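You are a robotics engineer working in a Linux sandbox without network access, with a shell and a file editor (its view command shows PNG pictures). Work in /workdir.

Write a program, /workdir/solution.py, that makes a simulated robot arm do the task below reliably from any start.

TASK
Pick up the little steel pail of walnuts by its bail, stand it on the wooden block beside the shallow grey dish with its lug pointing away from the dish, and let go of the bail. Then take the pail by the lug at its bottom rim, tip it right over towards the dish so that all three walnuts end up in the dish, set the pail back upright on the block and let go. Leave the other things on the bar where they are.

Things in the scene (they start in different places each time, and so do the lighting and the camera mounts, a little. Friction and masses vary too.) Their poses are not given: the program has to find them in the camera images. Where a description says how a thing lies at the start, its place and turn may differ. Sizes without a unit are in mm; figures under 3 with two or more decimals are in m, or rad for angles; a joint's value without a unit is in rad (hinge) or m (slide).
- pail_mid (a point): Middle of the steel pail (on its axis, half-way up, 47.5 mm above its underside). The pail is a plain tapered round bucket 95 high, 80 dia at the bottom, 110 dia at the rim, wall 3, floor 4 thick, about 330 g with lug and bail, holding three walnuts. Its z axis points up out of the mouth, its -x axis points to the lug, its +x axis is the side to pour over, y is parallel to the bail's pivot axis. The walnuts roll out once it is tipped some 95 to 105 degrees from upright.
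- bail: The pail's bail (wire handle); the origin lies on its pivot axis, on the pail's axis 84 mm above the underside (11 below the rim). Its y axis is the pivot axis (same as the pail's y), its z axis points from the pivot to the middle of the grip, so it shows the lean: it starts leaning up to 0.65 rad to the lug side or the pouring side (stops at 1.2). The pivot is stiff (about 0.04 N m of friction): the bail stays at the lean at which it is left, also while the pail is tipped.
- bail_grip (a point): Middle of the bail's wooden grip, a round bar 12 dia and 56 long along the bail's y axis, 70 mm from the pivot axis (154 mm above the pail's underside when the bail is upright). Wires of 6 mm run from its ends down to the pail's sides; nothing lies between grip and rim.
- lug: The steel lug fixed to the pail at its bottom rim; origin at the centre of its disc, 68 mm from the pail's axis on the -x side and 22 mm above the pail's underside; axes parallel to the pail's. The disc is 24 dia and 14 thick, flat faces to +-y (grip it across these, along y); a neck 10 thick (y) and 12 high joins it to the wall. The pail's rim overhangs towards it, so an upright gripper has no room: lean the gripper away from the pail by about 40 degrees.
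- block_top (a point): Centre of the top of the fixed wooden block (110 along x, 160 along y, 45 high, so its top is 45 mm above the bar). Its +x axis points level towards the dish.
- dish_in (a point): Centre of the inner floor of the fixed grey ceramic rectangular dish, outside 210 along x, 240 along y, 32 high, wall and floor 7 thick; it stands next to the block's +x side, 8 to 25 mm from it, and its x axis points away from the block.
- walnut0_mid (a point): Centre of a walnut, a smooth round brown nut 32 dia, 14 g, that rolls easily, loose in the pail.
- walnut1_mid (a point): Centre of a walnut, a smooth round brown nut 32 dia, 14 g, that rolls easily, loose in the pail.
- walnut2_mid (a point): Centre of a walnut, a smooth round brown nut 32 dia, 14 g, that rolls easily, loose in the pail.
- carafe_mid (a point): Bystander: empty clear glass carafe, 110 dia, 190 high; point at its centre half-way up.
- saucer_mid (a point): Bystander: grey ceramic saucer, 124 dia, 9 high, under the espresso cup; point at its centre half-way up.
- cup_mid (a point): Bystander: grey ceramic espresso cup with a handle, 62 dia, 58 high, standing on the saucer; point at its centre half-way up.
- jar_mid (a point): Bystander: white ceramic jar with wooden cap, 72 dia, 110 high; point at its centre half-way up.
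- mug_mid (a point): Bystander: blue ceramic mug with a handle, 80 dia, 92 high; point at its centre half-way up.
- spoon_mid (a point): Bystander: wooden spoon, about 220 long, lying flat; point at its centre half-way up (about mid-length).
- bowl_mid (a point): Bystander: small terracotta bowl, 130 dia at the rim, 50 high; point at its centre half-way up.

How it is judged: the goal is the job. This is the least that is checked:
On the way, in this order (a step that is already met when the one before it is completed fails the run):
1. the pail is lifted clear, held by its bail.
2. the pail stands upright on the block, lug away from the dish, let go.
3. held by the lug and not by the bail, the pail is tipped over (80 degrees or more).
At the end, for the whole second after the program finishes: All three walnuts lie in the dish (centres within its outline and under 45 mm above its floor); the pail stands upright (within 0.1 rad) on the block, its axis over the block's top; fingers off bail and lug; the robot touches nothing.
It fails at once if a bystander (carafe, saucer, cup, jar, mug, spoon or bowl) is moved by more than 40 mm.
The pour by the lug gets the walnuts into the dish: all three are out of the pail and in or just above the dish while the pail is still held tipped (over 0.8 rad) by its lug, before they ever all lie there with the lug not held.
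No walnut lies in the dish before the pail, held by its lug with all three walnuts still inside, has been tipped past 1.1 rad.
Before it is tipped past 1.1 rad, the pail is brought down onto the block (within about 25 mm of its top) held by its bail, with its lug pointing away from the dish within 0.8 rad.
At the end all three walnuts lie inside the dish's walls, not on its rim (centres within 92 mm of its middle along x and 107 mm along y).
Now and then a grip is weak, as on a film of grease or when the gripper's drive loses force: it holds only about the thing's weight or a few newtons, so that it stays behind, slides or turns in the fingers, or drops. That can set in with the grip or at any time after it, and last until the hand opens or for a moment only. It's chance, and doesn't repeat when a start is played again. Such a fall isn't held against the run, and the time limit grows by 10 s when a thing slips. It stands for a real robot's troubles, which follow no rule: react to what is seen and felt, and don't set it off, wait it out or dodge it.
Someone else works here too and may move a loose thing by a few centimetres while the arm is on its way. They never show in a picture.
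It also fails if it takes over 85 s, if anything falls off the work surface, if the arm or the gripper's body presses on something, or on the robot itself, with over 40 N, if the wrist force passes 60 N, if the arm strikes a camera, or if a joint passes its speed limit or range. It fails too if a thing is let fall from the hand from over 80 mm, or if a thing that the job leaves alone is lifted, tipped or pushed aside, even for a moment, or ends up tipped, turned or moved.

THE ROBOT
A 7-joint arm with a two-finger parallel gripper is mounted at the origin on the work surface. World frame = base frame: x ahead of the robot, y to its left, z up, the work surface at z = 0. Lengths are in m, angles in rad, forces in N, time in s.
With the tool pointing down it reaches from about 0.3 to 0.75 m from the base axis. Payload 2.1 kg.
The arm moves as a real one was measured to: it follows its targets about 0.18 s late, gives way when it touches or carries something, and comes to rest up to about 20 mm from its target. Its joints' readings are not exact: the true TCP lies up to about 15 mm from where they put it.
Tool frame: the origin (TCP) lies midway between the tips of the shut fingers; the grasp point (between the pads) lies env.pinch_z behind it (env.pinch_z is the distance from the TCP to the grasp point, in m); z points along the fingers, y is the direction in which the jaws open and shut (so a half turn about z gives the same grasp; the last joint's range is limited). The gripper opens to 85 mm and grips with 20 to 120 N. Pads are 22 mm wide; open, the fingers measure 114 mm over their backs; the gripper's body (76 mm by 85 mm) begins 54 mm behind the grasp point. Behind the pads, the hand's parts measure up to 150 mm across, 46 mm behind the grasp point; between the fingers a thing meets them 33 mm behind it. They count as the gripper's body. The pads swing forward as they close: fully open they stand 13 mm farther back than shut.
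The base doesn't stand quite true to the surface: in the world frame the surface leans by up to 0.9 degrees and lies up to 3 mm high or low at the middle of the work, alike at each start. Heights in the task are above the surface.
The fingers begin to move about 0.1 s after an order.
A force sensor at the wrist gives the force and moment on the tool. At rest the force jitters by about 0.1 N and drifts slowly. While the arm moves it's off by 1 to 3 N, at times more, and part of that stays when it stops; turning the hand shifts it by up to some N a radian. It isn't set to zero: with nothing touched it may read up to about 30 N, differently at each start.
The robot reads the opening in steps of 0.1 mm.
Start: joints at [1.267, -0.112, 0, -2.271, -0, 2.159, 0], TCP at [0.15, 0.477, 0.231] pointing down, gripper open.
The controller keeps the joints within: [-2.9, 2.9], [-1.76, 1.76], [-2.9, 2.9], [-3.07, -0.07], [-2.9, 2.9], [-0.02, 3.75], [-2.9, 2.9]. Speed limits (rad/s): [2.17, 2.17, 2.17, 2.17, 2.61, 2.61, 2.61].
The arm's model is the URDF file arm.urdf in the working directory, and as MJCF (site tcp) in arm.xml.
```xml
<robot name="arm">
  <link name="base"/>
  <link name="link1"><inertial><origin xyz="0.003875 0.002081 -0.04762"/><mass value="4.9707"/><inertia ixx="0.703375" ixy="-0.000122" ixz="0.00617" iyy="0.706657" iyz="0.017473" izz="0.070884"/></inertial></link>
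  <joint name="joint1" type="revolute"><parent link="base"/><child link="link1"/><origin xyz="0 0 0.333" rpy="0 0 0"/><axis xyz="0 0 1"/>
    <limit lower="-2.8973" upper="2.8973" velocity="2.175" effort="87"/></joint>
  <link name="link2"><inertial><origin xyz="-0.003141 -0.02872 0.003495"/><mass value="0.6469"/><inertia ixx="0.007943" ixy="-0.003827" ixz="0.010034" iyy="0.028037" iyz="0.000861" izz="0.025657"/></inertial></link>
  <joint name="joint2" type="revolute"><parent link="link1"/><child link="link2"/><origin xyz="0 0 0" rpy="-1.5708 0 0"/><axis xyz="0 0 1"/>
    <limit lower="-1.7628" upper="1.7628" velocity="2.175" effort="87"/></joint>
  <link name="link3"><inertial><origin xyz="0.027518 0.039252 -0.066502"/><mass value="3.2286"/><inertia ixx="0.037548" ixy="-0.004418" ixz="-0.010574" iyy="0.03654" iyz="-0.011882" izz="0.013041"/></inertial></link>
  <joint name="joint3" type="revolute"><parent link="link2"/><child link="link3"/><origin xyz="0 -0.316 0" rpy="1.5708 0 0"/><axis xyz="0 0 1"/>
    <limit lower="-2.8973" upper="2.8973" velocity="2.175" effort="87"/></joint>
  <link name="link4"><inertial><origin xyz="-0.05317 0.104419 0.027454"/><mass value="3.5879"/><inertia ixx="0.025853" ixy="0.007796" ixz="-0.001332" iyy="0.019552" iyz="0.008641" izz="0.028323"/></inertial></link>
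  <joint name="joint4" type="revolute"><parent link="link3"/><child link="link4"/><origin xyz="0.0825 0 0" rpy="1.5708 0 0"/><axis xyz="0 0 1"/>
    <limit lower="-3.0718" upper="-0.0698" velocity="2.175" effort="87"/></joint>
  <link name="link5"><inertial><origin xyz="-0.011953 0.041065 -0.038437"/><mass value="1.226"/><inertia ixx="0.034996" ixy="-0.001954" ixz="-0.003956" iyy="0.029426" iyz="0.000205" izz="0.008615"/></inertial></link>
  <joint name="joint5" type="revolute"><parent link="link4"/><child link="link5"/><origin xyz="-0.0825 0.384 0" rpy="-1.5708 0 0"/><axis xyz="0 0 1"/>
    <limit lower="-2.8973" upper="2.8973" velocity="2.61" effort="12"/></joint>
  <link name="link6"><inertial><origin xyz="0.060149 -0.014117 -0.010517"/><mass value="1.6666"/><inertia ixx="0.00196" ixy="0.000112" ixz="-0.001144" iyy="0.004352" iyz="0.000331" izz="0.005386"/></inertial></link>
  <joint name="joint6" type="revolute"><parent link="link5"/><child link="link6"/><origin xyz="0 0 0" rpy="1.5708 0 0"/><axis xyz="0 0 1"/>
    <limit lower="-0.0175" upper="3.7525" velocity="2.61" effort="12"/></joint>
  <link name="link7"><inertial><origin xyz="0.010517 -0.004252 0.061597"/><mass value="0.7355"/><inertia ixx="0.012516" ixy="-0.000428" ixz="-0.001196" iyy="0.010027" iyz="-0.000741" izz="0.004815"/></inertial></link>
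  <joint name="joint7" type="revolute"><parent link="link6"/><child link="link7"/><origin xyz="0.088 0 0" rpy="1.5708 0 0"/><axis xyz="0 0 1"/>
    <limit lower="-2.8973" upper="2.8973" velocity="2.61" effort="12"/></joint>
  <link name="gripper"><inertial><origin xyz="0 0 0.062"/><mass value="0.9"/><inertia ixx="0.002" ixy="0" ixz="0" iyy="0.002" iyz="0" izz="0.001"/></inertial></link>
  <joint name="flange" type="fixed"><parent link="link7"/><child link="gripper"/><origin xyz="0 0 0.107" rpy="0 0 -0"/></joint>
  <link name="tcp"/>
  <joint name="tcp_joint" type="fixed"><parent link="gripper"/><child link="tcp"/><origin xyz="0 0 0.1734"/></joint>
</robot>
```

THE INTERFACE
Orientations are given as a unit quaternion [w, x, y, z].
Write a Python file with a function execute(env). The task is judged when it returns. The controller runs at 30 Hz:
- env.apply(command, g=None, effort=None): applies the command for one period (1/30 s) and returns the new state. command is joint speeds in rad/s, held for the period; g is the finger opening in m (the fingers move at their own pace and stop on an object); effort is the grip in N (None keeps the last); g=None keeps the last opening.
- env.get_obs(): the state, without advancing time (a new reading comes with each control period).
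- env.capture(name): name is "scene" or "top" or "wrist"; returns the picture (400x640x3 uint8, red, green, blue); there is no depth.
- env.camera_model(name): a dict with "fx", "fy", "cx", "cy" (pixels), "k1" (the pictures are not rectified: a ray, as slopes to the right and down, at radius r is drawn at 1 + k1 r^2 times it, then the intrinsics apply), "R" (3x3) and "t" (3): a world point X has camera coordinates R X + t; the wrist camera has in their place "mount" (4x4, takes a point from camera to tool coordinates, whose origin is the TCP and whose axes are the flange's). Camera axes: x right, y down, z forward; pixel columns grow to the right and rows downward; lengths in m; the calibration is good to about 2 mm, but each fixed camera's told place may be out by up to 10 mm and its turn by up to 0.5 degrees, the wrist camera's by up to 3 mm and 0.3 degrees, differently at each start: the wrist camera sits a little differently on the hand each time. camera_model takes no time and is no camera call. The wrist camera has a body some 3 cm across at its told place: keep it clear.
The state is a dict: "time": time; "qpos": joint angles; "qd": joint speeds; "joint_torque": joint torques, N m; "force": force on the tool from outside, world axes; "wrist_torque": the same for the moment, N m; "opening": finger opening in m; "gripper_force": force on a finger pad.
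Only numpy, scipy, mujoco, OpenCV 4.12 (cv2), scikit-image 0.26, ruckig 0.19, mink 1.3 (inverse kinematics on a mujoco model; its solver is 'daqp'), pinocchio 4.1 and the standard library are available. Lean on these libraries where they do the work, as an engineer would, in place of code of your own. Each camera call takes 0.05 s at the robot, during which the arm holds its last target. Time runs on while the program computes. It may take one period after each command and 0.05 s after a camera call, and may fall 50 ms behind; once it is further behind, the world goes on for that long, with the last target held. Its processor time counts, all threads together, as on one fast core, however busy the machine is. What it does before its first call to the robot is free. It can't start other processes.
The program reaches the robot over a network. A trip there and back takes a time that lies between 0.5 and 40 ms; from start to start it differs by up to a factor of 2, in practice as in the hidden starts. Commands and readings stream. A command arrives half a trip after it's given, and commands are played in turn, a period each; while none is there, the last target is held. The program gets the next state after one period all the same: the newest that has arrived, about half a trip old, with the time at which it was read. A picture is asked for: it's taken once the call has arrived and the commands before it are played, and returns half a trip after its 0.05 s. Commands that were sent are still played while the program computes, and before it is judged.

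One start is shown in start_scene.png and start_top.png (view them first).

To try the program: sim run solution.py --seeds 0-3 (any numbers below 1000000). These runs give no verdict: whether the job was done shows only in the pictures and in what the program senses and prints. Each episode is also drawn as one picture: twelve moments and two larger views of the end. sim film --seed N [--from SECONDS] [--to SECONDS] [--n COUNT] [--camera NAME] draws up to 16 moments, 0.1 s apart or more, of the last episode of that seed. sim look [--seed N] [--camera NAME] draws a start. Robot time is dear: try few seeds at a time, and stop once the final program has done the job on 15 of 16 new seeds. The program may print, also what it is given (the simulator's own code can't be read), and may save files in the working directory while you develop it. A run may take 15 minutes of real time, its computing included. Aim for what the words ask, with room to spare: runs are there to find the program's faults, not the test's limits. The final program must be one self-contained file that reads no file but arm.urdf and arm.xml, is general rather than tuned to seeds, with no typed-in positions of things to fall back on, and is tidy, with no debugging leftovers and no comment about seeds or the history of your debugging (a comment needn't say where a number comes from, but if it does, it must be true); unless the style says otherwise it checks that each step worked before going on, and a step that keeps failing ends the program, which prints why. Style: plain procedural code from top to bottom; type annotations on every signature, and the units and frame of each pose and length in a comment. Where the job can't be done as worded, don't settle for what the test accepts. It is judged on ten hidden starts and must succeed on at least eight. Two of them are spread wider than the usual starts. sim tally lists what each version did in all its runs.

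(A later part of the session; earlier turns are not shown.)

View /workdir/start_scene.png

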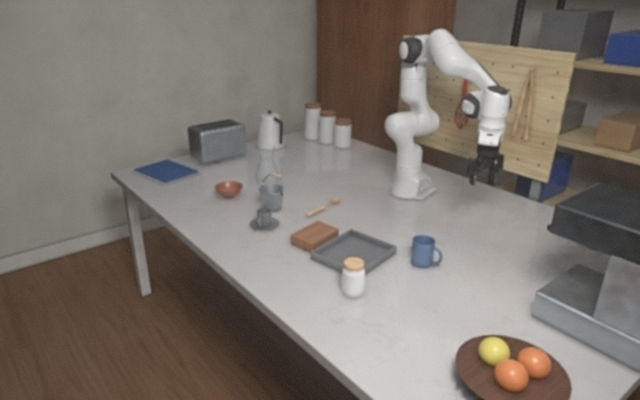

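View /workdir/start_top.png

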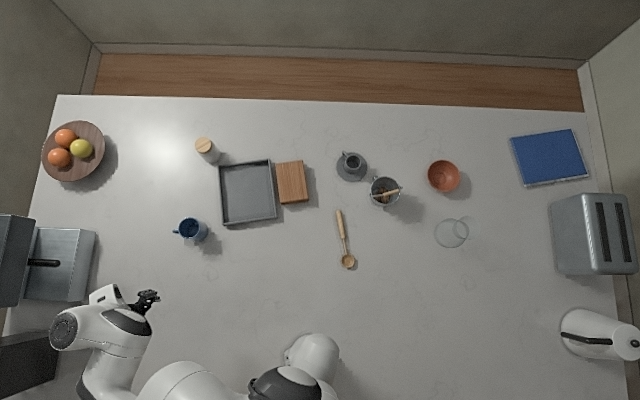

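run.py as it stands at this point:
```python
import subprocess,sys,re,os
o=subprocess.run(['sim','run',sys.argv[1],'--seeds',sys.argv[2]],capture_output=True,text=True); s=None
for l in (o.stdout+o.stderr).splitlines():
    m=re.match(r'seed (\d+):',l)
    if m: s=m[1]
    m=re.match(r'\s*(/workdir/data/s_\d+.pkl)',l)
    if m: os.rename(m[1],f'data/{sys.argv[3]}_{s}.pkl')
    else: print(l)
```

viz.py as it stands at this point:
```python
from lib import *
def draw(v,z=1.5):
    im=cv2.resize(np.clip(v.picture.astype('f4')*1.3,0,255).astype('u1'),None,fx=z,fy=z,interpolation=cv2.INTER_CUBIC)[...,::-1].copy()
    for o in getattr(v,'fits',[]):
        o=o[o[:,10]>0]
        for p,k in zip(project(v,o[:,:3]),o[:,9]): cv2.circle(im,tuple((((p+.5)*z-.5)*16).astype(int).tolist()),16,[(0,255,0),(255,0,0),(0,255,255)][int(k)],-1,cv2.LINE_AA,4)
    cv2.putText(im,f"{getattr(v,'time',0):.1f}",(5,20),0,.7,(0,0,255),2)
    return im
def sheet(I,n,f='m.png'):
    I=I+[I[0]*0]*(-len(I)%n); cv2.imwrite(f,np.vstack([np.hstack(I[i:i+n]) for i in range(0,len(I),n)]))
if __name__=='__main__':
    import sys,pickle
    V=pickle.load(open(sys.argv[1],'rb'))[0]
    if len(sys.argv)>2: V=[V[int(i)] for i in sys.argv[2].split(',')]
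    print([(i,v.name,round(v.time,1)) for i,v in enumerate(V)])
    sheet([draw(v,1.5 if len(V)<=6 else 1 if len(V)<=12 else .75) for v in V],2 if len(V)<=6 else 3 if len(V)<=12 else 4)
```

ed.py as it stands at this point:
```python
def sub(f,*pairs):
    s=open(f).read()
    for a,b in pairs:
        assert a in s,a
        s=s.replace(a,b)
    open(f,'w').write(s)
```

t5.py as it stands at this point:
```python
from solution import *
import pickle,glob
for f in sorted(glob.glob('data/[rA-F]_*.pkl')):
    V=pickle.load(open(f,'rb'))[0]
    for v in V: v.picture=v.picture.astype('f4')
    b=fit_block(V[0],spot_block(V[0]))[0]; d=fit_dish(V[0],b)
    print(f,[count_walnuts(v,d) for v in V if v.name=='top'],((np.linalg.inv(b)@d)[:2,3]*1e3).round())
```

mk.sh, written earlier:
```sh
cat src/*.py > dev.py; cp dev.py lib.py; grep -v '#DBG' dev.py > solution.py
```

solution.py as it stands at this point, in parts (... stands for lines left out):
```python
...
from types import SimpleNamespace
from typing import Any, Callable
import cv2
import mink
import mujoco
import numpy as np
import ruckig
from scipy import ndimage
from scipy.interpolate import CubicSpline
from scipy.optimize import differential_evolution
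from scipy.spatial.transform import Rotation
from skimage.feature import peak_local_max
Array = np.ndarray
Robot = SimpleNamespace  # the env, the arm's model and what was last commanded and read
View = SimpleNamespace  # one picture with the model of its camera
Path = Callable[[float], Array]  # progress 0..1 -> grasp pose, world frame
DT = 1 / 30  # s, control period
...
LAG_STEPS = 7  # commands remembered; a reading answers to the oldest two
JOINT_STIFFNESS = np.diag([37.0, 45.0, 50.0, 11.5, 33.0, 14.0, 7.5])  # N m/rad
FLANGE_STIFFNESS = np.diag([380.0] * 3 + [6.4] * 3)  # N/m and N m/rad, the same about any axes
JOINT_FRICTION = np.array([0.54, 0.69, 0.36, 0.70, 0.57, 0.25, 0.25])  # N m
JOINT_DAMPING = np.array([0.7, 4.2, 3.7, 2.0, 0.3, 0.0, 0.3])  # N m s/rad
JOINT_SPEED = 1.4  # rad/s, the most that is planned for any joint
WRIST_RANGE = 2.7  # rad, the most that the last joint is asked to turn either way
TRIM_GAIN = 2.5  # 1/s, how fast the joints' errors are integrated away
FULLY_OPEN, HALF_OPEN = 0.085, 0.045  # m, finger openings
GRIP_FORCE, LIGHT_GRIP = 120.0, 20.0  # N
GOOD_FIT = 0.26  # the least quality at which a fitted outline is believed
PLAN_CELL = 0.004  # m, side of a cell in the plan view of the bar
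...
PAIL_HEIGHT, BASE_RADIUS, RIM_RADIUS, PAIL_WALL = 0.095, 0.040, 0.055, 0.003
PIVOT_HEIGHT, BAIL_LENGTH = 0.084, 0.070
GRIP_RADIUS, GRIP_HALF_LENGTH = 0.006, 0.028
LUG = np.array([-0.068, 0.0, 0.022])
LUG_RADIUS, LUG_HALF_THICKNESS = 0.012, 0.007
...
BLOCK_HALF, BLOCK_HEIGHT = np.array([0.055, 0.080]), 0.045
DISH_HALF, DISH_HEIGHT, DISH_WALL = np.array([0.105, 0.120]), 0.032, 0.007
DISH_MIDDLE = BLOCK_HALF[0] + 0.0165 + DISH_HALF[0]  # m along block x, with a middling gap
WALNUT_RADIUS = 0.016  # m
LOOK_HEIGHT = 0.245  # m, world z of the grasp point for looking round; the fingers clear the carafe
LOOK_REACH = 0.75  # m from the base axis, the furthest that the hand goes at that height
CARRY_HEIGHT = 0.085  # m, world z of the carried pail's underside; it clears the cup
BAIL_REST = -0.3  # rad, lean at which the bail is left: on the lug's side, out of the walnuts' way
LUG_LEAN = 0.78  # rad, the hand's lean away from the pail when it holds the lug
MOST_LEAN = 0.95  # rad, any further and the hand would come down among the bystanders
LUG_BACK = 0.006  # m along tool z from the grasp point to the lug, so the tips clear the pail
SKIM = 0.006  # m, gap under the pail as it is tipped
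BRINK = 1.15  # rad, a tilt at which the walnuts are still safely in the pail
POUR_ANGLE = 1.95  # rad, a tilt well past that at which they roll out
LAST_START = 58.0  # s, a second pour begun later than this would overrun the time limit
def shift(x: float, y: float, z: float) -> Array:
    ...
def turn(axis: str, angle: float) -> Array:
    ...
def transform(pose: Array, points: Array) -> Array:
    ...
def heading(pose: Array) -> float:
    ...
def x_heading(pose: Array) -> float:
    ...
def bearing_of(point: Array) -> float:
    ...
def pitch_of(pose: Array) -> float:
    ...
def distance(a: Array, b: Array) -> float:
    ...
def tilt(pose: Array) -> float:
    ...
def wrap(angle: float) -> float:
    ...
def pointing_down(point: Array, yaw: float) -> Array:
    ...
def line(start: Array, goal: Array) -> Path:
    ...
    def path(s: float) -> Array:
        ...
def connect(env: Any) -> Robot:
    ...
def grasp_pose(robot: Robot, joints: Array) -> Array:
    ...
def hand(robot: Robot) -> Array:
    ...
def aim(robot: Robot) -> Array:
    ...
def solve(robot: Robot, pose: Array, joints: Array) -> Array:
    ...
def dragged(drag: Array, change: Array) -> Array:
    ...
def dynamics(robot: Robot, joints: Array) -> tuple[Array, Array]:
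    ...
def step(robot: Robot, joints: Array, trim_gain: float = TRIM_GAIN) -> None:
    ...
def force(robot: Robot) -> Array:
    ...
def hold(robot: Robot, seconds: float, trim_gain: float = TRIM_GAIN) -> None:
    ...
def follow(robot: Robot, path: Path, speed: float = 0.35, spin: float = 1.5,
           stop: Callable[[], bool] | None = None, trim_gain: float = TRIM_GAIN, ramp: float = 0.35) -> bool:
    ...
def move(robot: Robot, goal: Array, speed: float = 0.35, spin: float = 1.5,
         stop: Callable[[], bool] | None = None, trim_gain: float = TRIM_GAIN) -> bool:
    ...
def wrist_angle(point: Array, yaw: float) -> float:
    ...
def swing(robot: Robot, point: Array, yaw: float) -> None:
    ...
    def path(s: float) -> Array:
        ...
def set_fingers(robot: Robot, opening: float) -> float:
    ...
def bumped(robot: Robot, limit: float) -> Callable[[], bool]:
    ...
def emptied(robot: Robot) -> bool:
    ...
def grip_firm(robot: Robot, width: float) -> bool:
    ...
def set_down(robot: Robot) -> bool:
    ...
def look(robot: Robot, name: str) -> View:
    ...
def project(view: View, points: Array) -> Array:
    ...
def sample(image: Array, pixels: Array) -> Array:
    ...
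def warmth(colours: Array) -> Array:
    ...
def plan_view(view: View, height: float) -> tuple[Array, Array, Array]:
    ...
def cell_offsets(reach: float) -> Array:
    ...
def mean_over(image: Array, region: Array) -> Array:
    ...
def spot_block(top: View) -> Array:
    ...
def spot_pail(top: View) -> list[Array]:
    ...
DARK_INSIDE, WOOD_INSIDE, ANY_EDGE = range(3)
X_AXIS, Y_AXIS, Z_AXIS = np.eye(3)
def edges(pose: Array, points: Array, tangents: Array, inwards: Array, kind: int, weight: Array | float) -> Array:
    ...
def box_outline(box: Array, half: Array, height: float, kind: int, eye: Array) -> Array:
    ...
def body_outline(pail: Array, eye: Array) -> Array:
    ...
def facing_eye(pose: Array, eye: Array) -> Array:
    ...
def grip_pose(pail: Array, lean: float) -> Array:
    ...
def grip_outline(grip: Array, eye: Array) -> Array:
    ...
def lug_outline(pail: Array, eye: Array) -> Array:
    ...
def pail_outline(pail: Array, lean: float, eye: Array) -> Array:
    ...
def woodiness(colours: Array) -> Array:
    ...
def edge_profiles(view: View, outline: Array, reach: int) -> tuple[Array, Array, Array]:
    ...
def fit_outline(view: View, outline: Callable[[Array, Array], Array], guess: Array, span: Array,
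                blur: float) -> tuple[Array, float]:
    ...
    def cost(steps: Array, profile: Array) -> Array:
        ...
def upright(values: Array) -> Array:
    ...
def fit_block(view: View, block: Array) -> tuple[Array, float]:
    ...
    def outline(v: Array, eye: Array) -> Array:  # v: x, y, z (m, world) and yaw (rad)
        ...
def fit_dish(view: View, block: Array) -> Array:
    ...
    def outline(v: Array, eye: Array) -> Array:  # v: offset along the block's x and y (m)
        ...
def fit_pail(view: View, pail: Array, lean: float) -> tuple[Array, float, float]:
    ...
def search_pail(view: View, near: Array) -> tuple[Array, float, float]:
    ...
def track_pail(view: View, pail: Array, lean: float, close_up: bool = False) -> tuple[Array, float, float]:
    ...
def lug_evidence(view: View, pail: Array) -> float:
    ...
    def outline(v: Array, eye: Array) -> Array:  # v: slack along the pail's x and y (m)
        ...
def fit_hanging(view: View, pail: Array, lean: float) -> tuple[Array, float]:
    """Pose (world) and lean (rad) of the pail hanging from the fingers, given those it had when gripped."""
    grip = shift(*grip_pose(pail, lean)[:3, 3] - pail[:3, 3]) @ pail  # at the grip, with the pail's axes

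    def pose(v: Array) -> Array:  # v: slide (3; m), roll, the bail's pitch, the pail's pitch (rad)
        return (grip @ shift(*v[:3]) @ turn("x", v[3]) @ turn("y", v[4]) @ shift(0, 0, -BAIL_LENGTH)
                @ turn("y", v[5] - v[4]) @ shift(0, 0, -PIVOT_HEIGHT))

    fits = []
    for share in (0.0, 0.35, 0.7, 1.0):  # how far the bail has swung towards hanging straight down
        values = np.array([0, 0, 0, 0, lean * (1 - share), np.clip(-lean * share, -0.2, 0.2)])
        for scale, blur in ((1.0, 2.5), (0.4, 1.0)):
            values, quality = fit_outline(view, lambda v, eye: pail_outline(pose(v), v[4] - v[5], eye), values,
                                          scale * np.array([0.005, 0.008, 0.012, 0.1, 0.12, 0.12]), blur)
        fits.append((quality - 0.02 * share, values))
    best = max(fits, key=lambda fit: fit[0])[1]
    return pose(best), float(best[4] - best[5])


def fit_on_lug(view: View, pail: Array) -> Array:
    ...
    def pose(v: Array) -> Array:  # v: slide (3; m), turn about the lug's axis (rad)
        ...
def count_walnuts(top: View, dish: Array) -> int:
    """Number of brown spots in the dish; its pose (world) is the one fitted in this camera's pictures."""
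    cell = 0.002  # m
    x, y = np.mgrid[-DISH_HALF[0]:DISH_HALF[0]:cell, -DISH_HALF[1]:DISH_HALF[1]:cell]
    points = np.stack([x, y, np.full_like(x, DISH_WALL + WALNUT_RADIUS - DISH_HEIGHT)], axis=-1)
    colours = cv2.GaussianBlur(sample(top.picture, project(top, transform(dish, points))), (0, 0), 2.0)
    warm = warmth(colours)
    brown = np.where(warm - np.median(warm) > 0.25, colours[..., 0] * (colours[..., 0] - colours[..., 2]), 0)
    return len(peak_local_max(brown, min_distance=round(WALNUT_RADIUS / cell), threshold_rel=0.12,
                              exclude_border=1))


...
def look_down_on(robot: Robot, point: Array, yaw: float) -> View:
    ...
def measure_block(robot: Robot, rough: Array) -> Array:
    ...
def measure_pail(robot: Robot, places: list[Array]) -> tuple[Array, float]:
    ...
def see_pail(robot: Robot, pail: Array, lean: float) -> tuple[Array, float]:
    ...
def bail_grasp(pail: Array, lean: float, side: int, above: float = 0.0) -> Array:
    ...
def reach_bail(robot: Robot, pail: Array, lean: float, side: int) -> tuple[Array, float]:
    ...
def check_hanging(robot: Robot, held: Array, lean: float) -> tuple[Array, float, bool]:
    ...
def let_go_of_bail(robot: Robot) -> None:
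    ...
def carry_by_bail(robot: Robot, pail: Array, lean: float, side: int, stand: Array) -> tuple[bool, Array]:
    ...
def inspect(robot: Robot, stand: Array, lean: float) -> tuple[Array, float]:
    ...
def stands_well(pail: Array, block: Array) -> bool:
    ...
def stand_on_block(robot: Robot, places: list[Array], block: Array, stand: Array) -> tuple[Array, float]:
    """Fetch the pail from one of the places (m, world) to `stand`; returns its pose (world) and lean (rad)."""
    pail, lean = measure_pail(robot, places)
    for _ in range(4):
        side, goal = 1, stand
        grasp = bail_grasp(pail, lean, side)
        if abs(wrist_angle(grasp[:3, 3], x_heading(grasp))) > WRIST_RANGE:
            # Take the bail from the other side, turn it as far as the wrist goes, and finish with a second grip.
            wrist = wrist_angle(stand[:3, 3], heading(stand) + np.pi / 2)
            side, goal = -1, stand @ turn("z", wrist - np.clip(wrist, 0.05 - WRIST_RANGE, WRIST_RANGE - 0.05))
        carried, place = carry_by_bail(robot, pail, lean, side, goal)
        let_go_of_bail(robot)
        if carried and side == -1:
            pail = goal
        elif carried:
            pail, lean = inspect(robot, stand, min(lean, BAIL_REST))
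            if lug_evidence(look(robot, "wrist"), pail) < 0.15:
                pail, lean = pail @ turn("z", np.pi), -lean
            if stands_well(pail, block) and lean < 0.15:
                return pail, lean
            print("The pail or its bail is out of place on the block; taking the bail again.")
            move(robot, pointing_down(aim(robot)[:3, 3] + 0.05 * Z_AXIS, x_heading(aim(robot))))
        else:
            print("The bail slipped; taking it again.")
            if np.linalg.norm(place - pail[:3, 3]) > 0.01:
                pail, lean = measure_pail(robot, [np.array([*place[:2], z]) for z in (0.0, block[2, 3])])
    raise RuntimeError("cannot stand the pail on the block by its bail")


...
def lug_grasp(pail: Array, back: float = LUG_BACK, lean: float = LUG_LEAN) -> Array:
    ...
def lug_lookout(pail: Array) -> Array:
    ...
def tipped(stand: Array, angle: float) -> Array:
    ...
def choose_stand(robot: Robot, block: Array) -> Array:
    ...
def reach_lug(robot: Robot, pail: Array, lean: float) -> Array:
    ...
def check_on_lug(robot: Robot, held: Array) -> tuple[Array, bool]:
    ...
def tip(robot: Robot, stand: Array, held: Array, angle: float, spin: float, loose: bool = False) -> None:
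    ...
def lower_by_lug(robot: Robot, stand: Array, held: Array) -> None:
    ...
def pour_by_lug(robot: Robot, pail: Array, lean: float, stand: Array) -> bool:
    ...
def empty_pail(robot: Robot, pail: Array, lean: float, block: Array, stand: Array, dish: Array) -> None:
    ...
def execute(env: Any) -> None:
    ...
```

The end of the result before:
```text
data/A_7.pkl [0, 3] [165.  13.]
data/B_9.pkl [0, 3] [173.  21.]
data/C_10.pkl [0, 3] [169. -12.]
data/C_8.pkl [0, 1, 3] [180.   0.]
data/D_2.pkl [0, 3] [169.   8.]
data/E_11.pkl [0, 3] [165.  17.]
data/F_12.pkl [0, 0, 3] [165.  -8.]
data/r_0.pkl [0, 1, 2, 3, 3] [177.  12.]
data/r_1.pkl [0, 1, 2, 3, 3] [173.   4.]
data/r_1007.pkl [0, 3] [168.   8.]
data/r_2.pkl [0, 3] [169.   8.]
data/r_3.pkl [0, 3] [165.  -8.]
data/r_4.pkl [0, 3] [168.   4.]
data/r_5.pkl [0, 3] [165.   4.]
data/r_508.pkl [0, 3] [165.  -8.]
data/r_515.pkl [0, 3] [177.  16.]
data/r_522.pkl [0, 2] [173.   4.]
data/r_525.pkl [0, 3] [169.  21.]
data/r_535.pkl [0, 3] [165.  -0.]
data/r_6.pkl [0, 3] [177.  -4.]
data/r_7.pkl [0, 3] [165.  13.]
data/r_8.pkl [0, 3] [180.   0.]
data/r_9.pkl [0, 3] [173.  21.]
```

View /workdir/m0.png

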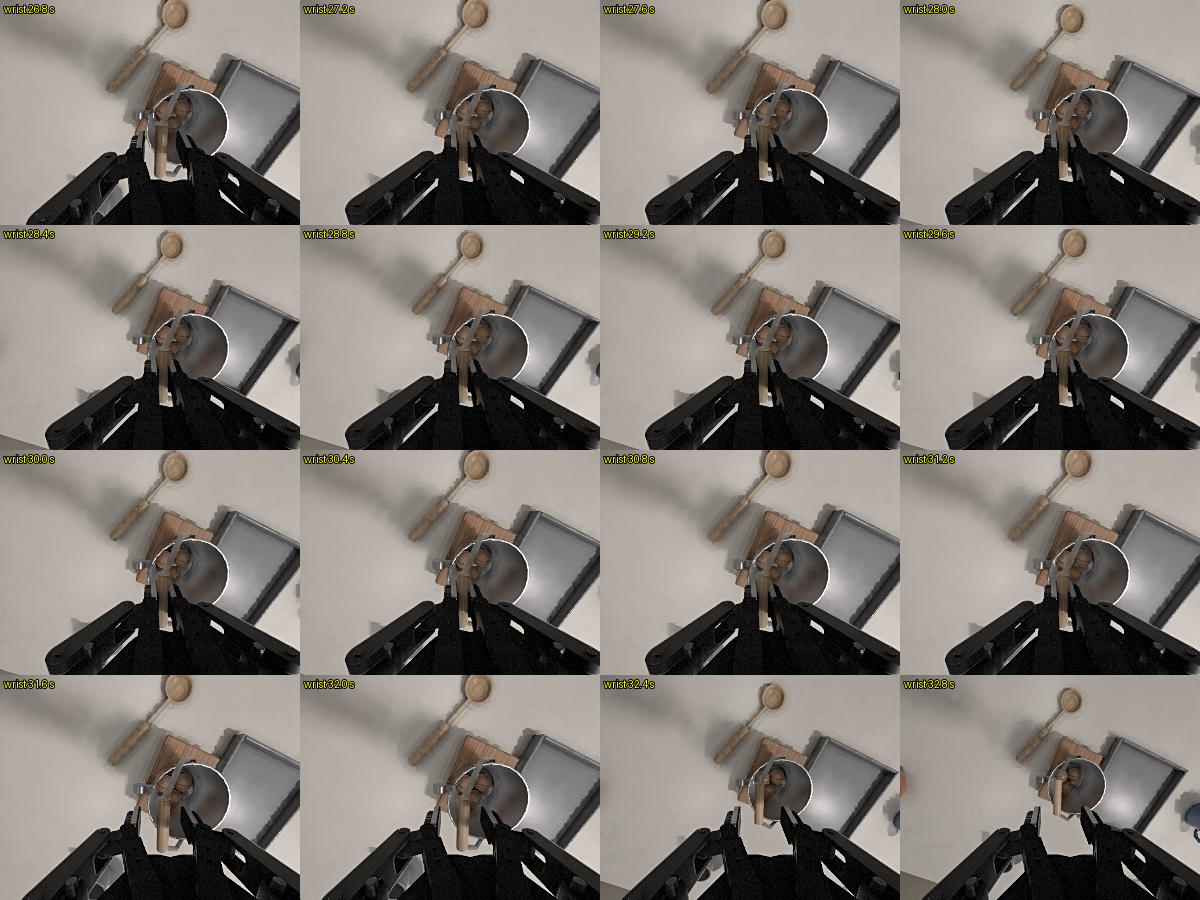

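```bash
cd /workdir; sed 's/^        empty_pail(.*//' dev.py > dev1.py; python run.py dev1.py 1005 x | grep -E "hang|slip|shut"; python - <<'E'
from viz import *
import pickle
V=pickle.load(open('data/r_522.pkl','rb'))[0]
for v in V: v.picture=v.picture.astype('f4')
B=fit_dish(V[0],fit_block(V[0],spot_block(V[0]))[0]); v=V[-1]
x,y=np.mgrid[-.14:.14:.0005,-.15:.15:.0005]
c=sample(v.picture,project(v,transform(B,np.stack([x,y,x*0-.009],-1)))); i=c[...,::-1].astype('u1').copy(); cv2.rectangle(i,(60,70),(540,490),(0,255,0))
c=cv2.GaussianBlur(c,(0,0),8); b=np.maximum(c[...,0]*(c[...,0]-c[...,2]),0)
sheet([i,cv2.cvtColor((b/b.max()*255).astype('u1'),cv2.COLOR_GRAY2BGR)],2)
E
```

View /workdir/m.png

```text
    11.77 shut | F [ 9.5 -0.3 -1.1] o 9.0 117 e [-0.2 -0.  -2. ]
         hang [ 0.005 -0.002  0.004  0.025 -0.495 -0.001] -0.6 [0.56, 0.5, 0.3, 0.21]
    13.32 hanging 0.0019 0.0256 | F [ 9.7 -0.4 -4.4] o 9.0 117 e [-0.6  0.   2.7]
         hang [ 0.005 -0.003  0.005  0.033 -0.49  -0.009] -0.6 [0.64, 0.48, 0.26, 0.23]
    17.78 hanging 0.0022 0.0343 | F [ 9.1 -4.1 -4.1] o 9.0 117 e [-2.  -1.6  0.3]
    27.18 shut | F [ 8.2 -0.1 -0.8] o 8.9 117 e [-0.7  0.6 -1.9]
         hang [ 0.003  0.001 -0.012 -0.054 -0.604 -0.08 ] -0.57 [0.56, 0.49, 0.21, 0.16]
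    28.43 hanging 0.0114 0.097 | F [ 8.3 -0.1 -4.2] o 8.9 117 e [0.  0.5 3.9]
         hang [ 0.003  0.001 -0.    -0.012 -0.54   0.036] -0.57 [0.58, 0.46, 0.24, 0.23]
    30.41 hanging 0.0019 0.0373 | F [ 9.2  0.1 -4. ] o 8.9 117 e [-0.1 -1.5 -2.2]
block score 1.7360637
```

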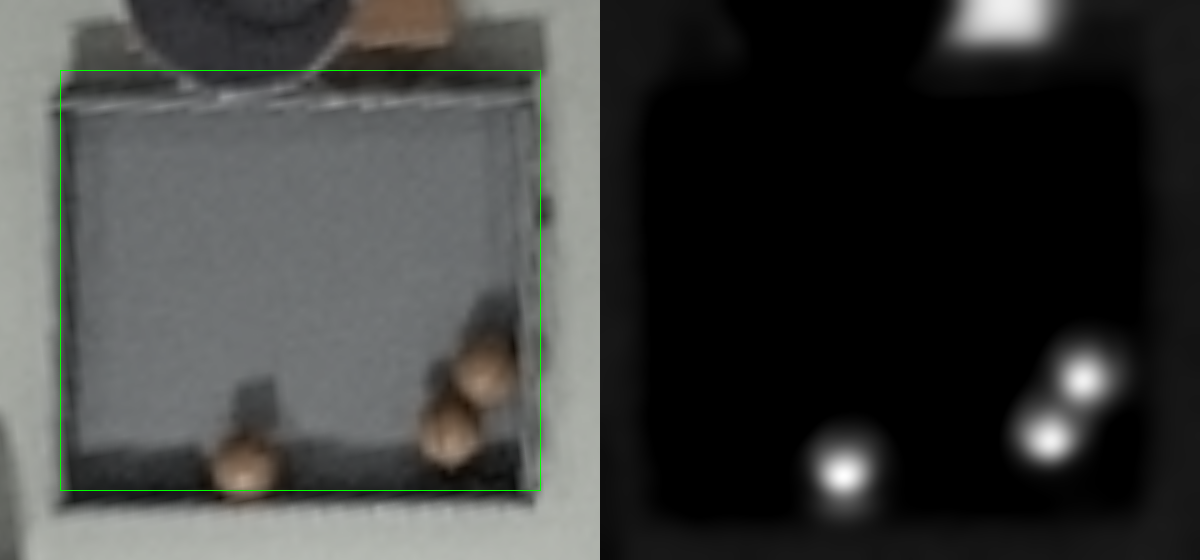

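```bash
cd /workdir; python - <<'E'
from ed import sub
sub('src/d_fit.py',("""    x, y = np.mgrid[-DISH_HALF[0]:DISH_HALF[0]:cell, -DISH_HALF[1]:DISH_HALF[1]:cell]
""","""    half = DISH_HALF + 0.015  # m, with a margin (not on the block's side) as shadows blur the dish's outline
    x, y = np.mgrid[-DISH_HALF[0]:half[0]:cell, -half[1]:half[1]:cell]
"""),
("""    for share in (0.0, 0.35, 0.7, 1.0):  # how far the bail has swung towards hanging straight down
""","""    # Each case: the share of the way to plumb that the bail has swung, and how far (m) it may have slid down.
    for share, slide in ((0.0, 0.003), (0.0, 0.012), (0.35, 0.012), (0.7, 0.012), (1.0, 0.012)):
"""),("0.008, 0.012, 0.1,","0.008, slide, 0.1,"),("quality - 0.02 * share, values))","quality - 0.06 * (len(fits) > 0), values))  # a slip must fit clearly better than none"))
sub('src/e_task.py',("The bail slipped; taking it again.","The grip on the bail did not hold firm; taking it again."))
E
sh mk.sh; python t5.py | cut -d']' -f1 | paste - - - -; cat > t10.py <<'E'
from solution import *
import pickle,glob
for f in ['x_1005','r_508','r_515','r_522','r_525','r_535','r_1007','C_10','E_11','F_12','B_9']:
    V,L=pickle.load(open(f'data/{f}.pkl','rb')); T=np.array([l[0]['time'] for l in L]); out=[]
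    for v in V:
        v.picture=v.picture.astype('f4'); v.clear=v.clear.astype('f4'); o=L[abs(T-v.time).argmin()][0]['opening']
        if v.name!='wrist': continue
        if o>.03: last=v
        elif o<.0105:
            P,l,_=last.best if hasattr(last,'best') else track_pail(last,upright([.516,-.277,.005,2.]),.52)
            E=v.pose@np.linalg.inv(last.pose)@P; S,_=fit_hanging(v,E,l); m=shift(0,0,.095); out.append(round(distance(S@m,E@m)*1e3,1))
    print(f,out)
E
python t10.py; awk 'length>120' solution.py
```

```text
data/A_7.pkl [0, 3	data/B_9.pkl [0, 3	data/C_10.pkl [0, 3	data/C_8.pkl [0, 1, 3
data/D_2.pkl [0, 3	data/E_11.pkl [0, 3	data/F_12.pkl [0, 0, 3	data/r_0.pkl [0, 1, 2, 3, 3
data/r_1.pkl [0, 1, 2, 3, 3	data/r_1007.pkl [0, 3	data/r_2.pkl [0, 3	data/r_3.pkl [0, 3
data/r_4.pkl [0, 3	data/r_5.pkl [0, 3	data/r_508.pkl [0, 3	data/r_515.pkl [0, 3
data/r_522.pkl [0, 3	data/r_525.pkl [0, 3	data/r_535.pkl [0, 3	data/r_6.pkl [0, 3
data/r_7.pkl [0, 3	data/r_8.pkl [0, 3	data/r_9.pkl [0, 3	
x_1005 [2.4, 2.0, 4.0, 2.1]
r_508 [1.9, 3.2]
r_515 [3.3, 3.4]
r_522 [0.7, 0.3]
r_525 [1.0, 1.1]
r_535 [0.6, 1.3]
r_1007 [1.7, 5.5]
C_10 [1.8, 2.7]
E_11 [4.0, 4.6]
F_12 [1.7, 3.1]
B_9 [2.3, 15.5]
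```

```bash
cd /workdir; md5sum solution.py; : > f2.txt; for r in 2000-2003 2004-2007 2008-2011 2012-2015; do sim run solution.py --seeds $r > f.txt; cat f.txt >> f2.txt; grep -vE "drawn|printed" f.txt | sed 's/peaks (.*): //'; [ $(grep -c Done f.txt) = 4 ] || break; done
python -c "
from viz import *
import re
sheet([cv2.resize(cv2.imread(f)[675:1000,130:1130],None,fx=.64,fy=.64,interpolation=cv2.INTER_AREA) for f in re.findall(r'/workdir\S+png',open('f2.txt').read())],3)"
```

View /workdir/m.png

```text
3bd943ef38c5829a9d3716f4d52364ae  solution.py
seed 2000: ran (46.19 s, 3.66 s of it while the program computed)
  {'wrist_N': 5.59, 'joint_speed': 0.47}
    Walnuts seen in the dish: 3.
    Done: the walnuts are in the dish and the pail stands on the block.
seed 2001: ran (48.44 s, 3.57 s of it while the program computed)
  {'wrist_N': 4.89, 'joint_speed': 0.54}
    Walnuts seen in the dish: 3.
    Done: the walnuts are in the dish and the pail stands on the block.
seed 2002: ran (61.13 s, 4.53 s of it while the program computed)
  {'wrist_N': 5.29, 'joint_speed': 0.54}
    The pail has shifted in the fingers.
    Walnuts seen in the dish: 3.
    Done: the walnuts are in the dish and the pail stands on the block.
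seed 2003: ran (47.37 s, 3.62 s of it while the program computed)
  {'wrist_N': 5.25, 'joint_speed': 0.52}
    The pail has shifted in the fingers.
    Walnuts seen in the dish: 3.
    Done: the walnuts are in the dish and the pail stands on the block.
4 run
seed 2004: ran (49.53 s, 3.74 s of it while the program computed)
  {'wrist_N': 4.33, 'joint_speed': 0.55}
    Walnuts seen in the dish: 3.
    Done: the walnuts are in the dish and the pail stands on the block.
seed 2005: ran (45.34 s, 3.68 s of it while the program computed)
  {'wrist_N': 4.86, 'joint_speed': 0.53}
    Walnuts seen in the dish: 3.
    Done: the walnuts are in the dish and the pail stands on the block.
seed 2006: ran (50.85 s, 3.82 s of it while the program computed)
  {'wrist_N': 4.74, 'joint_speed': 0.55}
    Walnuts seen in the dish: 3.
    Done: the walnuts are in the dish and the pail stands on the block.
seed 2007: ran (48.9 s, 3.75 s of it while the program computed)
  {'wrist_N': 5.06, 'joint_speed': 0.55}
    Walnuts seen in the dish: 3.
    Done: the walnuts are in the dish and the pail stands on the block.
4 run
seed 2008: ran (61.32 s, 4.68 s of it while the program computed)
  {'wrist_N': 5.17, 'joint_speed': 0.55}
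    Walnuts seen in the dish: 3.
    Done: the walnuts are in the dish and the pail stands on the block.
seed 2009: ran (50.3 s, 3.62 s of it while the program computed)
  {'wrist_N': 6.82, 'joint_speed': 0.55}
    Walnuts seen in the dish: 3.
    Done: the walnuts are in the dish and the pail stands on the block.
seed 2010: ran (46.09 s, 3.77 s of it while the program computed)
  {'wrist_N': 4.96, 'joint_speed': 0.48}
    Walnuts seen in the dish: 3.
    Done: the walnuts are in the dish and the pail stands on the block.
seed 2011: ran (48.33 s, 3.69 s of it while the program computed)
  {'wrist_N': 4.75, 'joint_speed': 0.54}
    Walnuts seen in the dish: 3.
    Done: the walnuts are in the dish and the pail stands on the block.
4 run
seed 2012: ran (46.43 s, 3.69 s of it while the program computed)
  {'wrist_N': 5.22, 'joint_speed': 0.52}
    Walnuts seen in the dish: 3.
    Done: the walnuts are in the dish and the pail stands on the block.
seed 2013: ran (49.03 s, 3.73 s of it while the program computed)
  {'wrist_N': 4.62, 'joint_speed': 0.54}
    Walnuts seen in the dish: 3.
    Done: the walnuts are in the dish and the pail stands on the block.
seed 2014: ran (47.68 s, 3.75 s of it while the program computed)
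  {'wrist_N': 5.2, 'joint_speed': 0.53}
    Walnuts seen in the dish: 3.
    Done: the walnuts are in the dish and the pail stands on the block.
seed 2015: ran (48.94 s, 3.64 s of it while the program computed)
  {'wrist_N': 4.05, 'joint_speed': 0.56}
    Walnuts seen in the dish: 3.
    Done: the walnuts are in the dish and the pail stands on the block.
4 run
```

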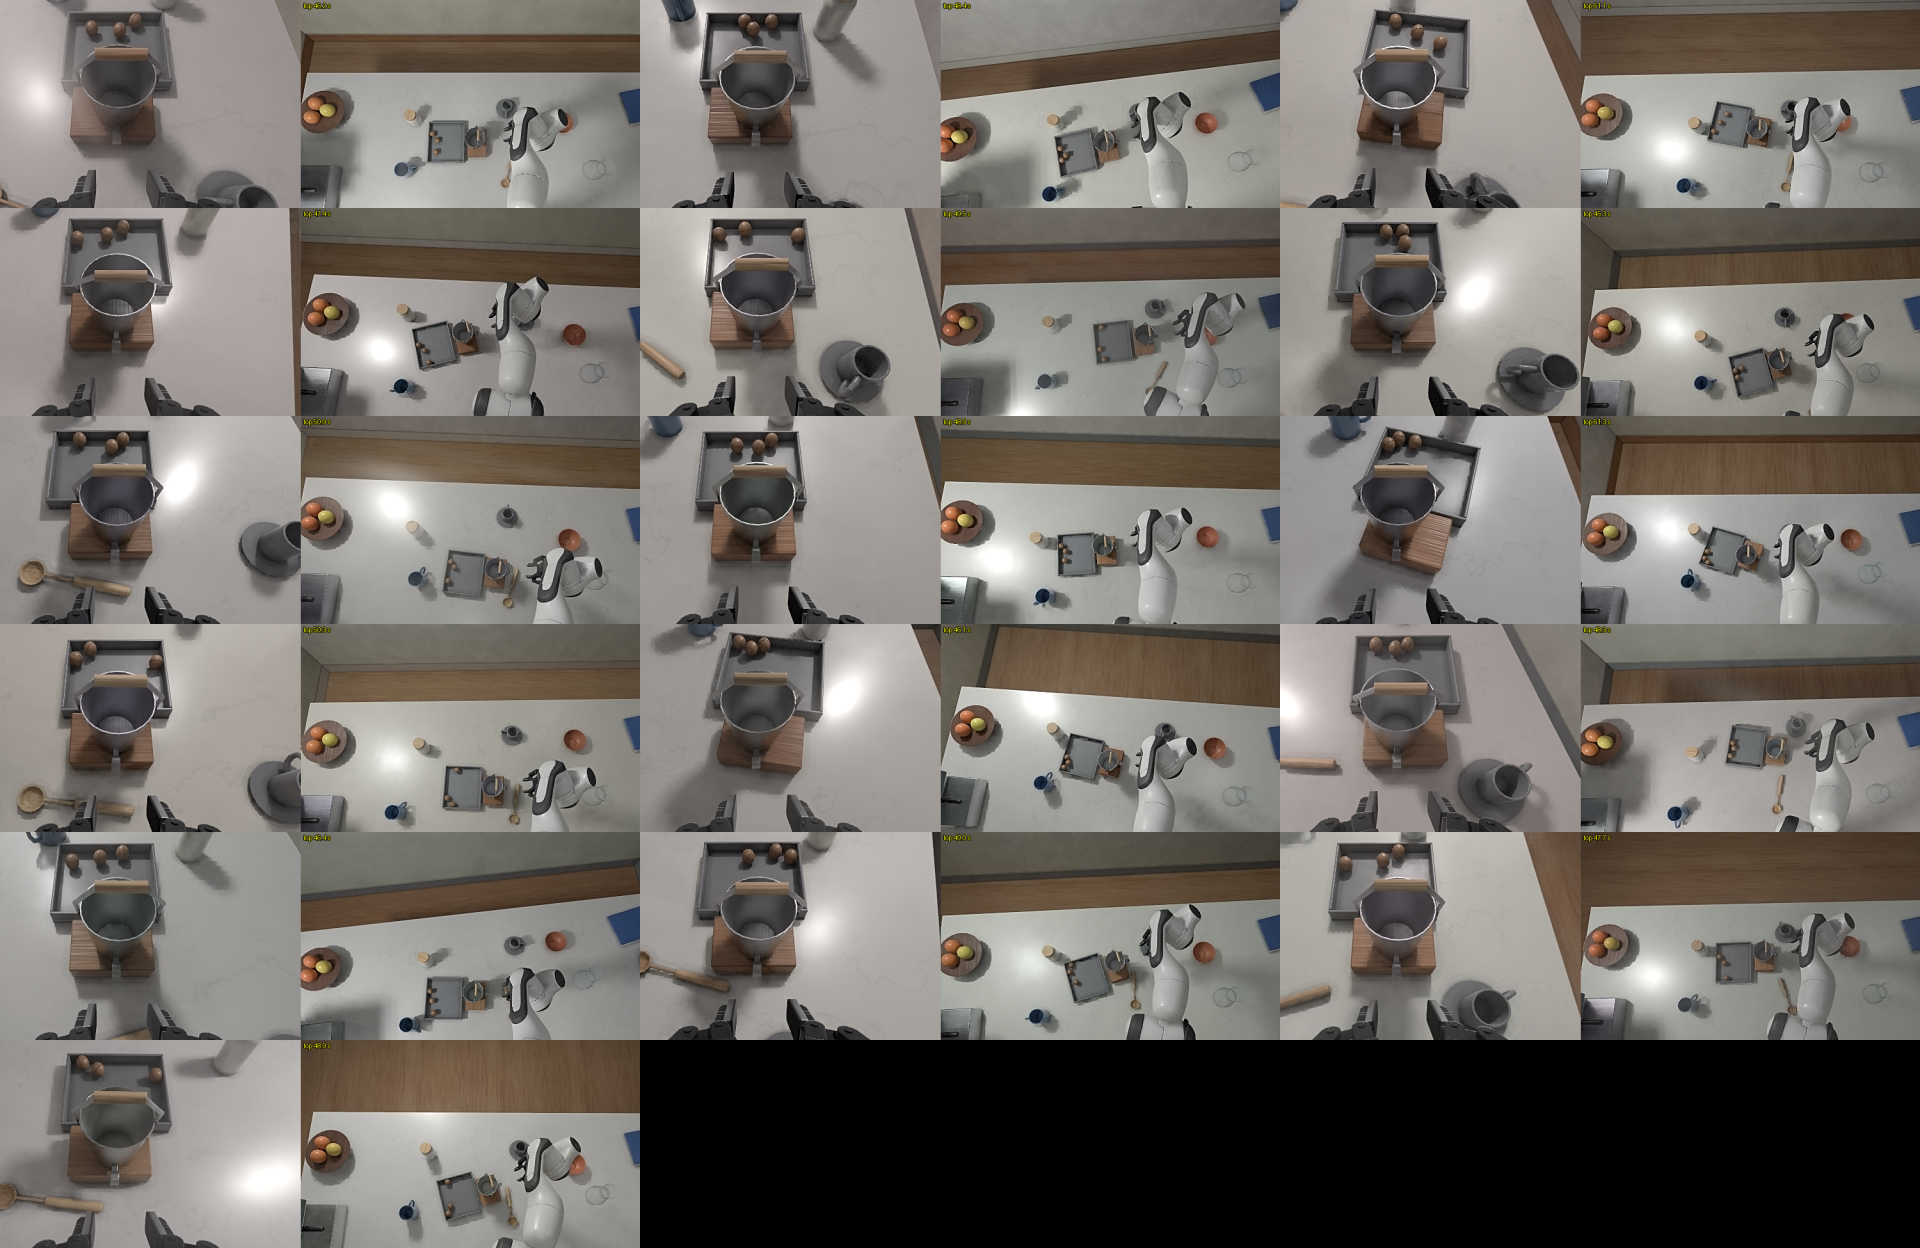

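```bash
cd /workdir; for s in $(seq 2000 2015); do sim film --seed $s --n 2 --camera top | grep -o '/workdir.*png'; done > l2.txt; python -c "
from viz import *
I=[]
for f in open('l2.txt'):
    i=cv2.imread(f.strip()); w=i.shape[1]//2; h=w*400//640; d=cv2.absdiff(i[:h,:w],i[:h,w:2*w]); I.append(cv2.resize(cv2.convertScaleAbs(d,alpha=3),(800,500))[120:400,170:650])
print(i.shape); sheet(I,4)"; sim tally solution.py | tail -8; md5sum solution.py; mkdir -p dev && mv src data dev.py dev1.py lib.py ed.py v.py viz.py run.py t[0-9]*.py probe*.py inj* mk*.sh *.txt m0.png dev/; rm -rf __pycache__; ls
```

View /workdir/m.png

```text
(450, 1200, 3)
version 12, inj_E.py: 1 runs, on seeds 11; peak wrist force 20 N, highest fall 33 mm, largest shift of a thing to be left alone 0 mm
version 13, inj_F.py: 1 runs, on seeds 12; peak wrist force 6 N, highest fall 49 mm, largest shift of a thing to be left alone 0 mm
version 14, dev.py: 4 runs, on seeds 508,515,522,525; peak wrist force 7 N, highest fall 58 mm, largest shift of a thing to be left alone 0 mm
version 15, dev.py: 2 runs, on seeds 522,535; peak wrist force 5 N, highest fall 27 mm, largest shift of a thing to be left alone 0 mm
version 16, solution.py: 8 runs, on seeds 1000-1007; peak wrist force 5 N, highest fall 58 mm, largest shift of a thing to be left alone 0 mm
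version 17, dev1.py: 1 runs, on seeds 1007; peak wrist force 4 N, highest fall 43 mm, largest shift of a thing to be left alone 0 mm
version 18, dev1.py: 1 runs, on seeds 1005; peak wrist force 4 N, highest fall 0 mm, largest shift of a thing to be left alone 0 mm
version 19, solution.py as it stands: 16 runs, on seeds 2000-2015; peak wrist force 7 N, highest fall 52 mm, largest shift of a thing to be left alone 0 mm
3bd943ef38c5829a9d3716f4d52364ae  solution.py
arm.urdf
arm.xml
dev
m.png
pics
solution.py
start_scene.png
start_top.png
mv: cannot stat 'inj.txt': No such file or directory
```

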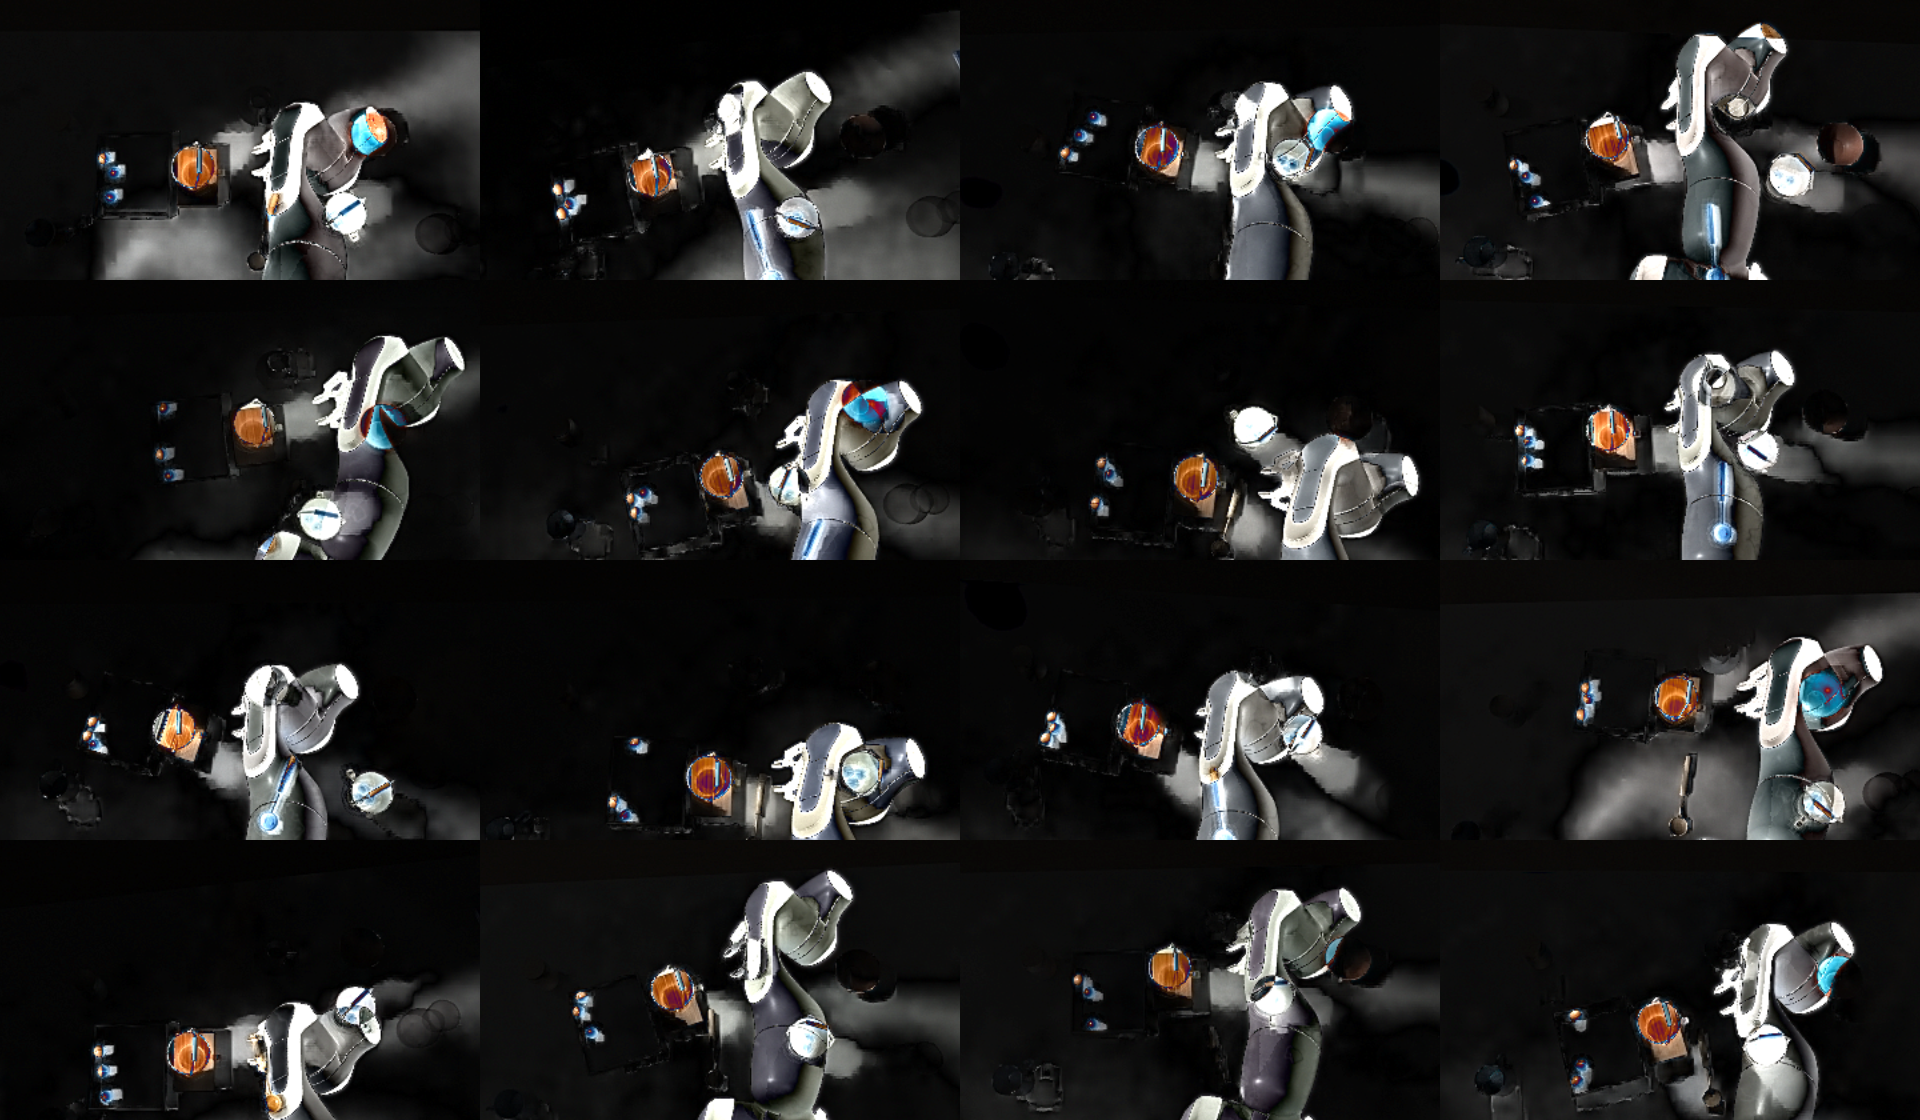

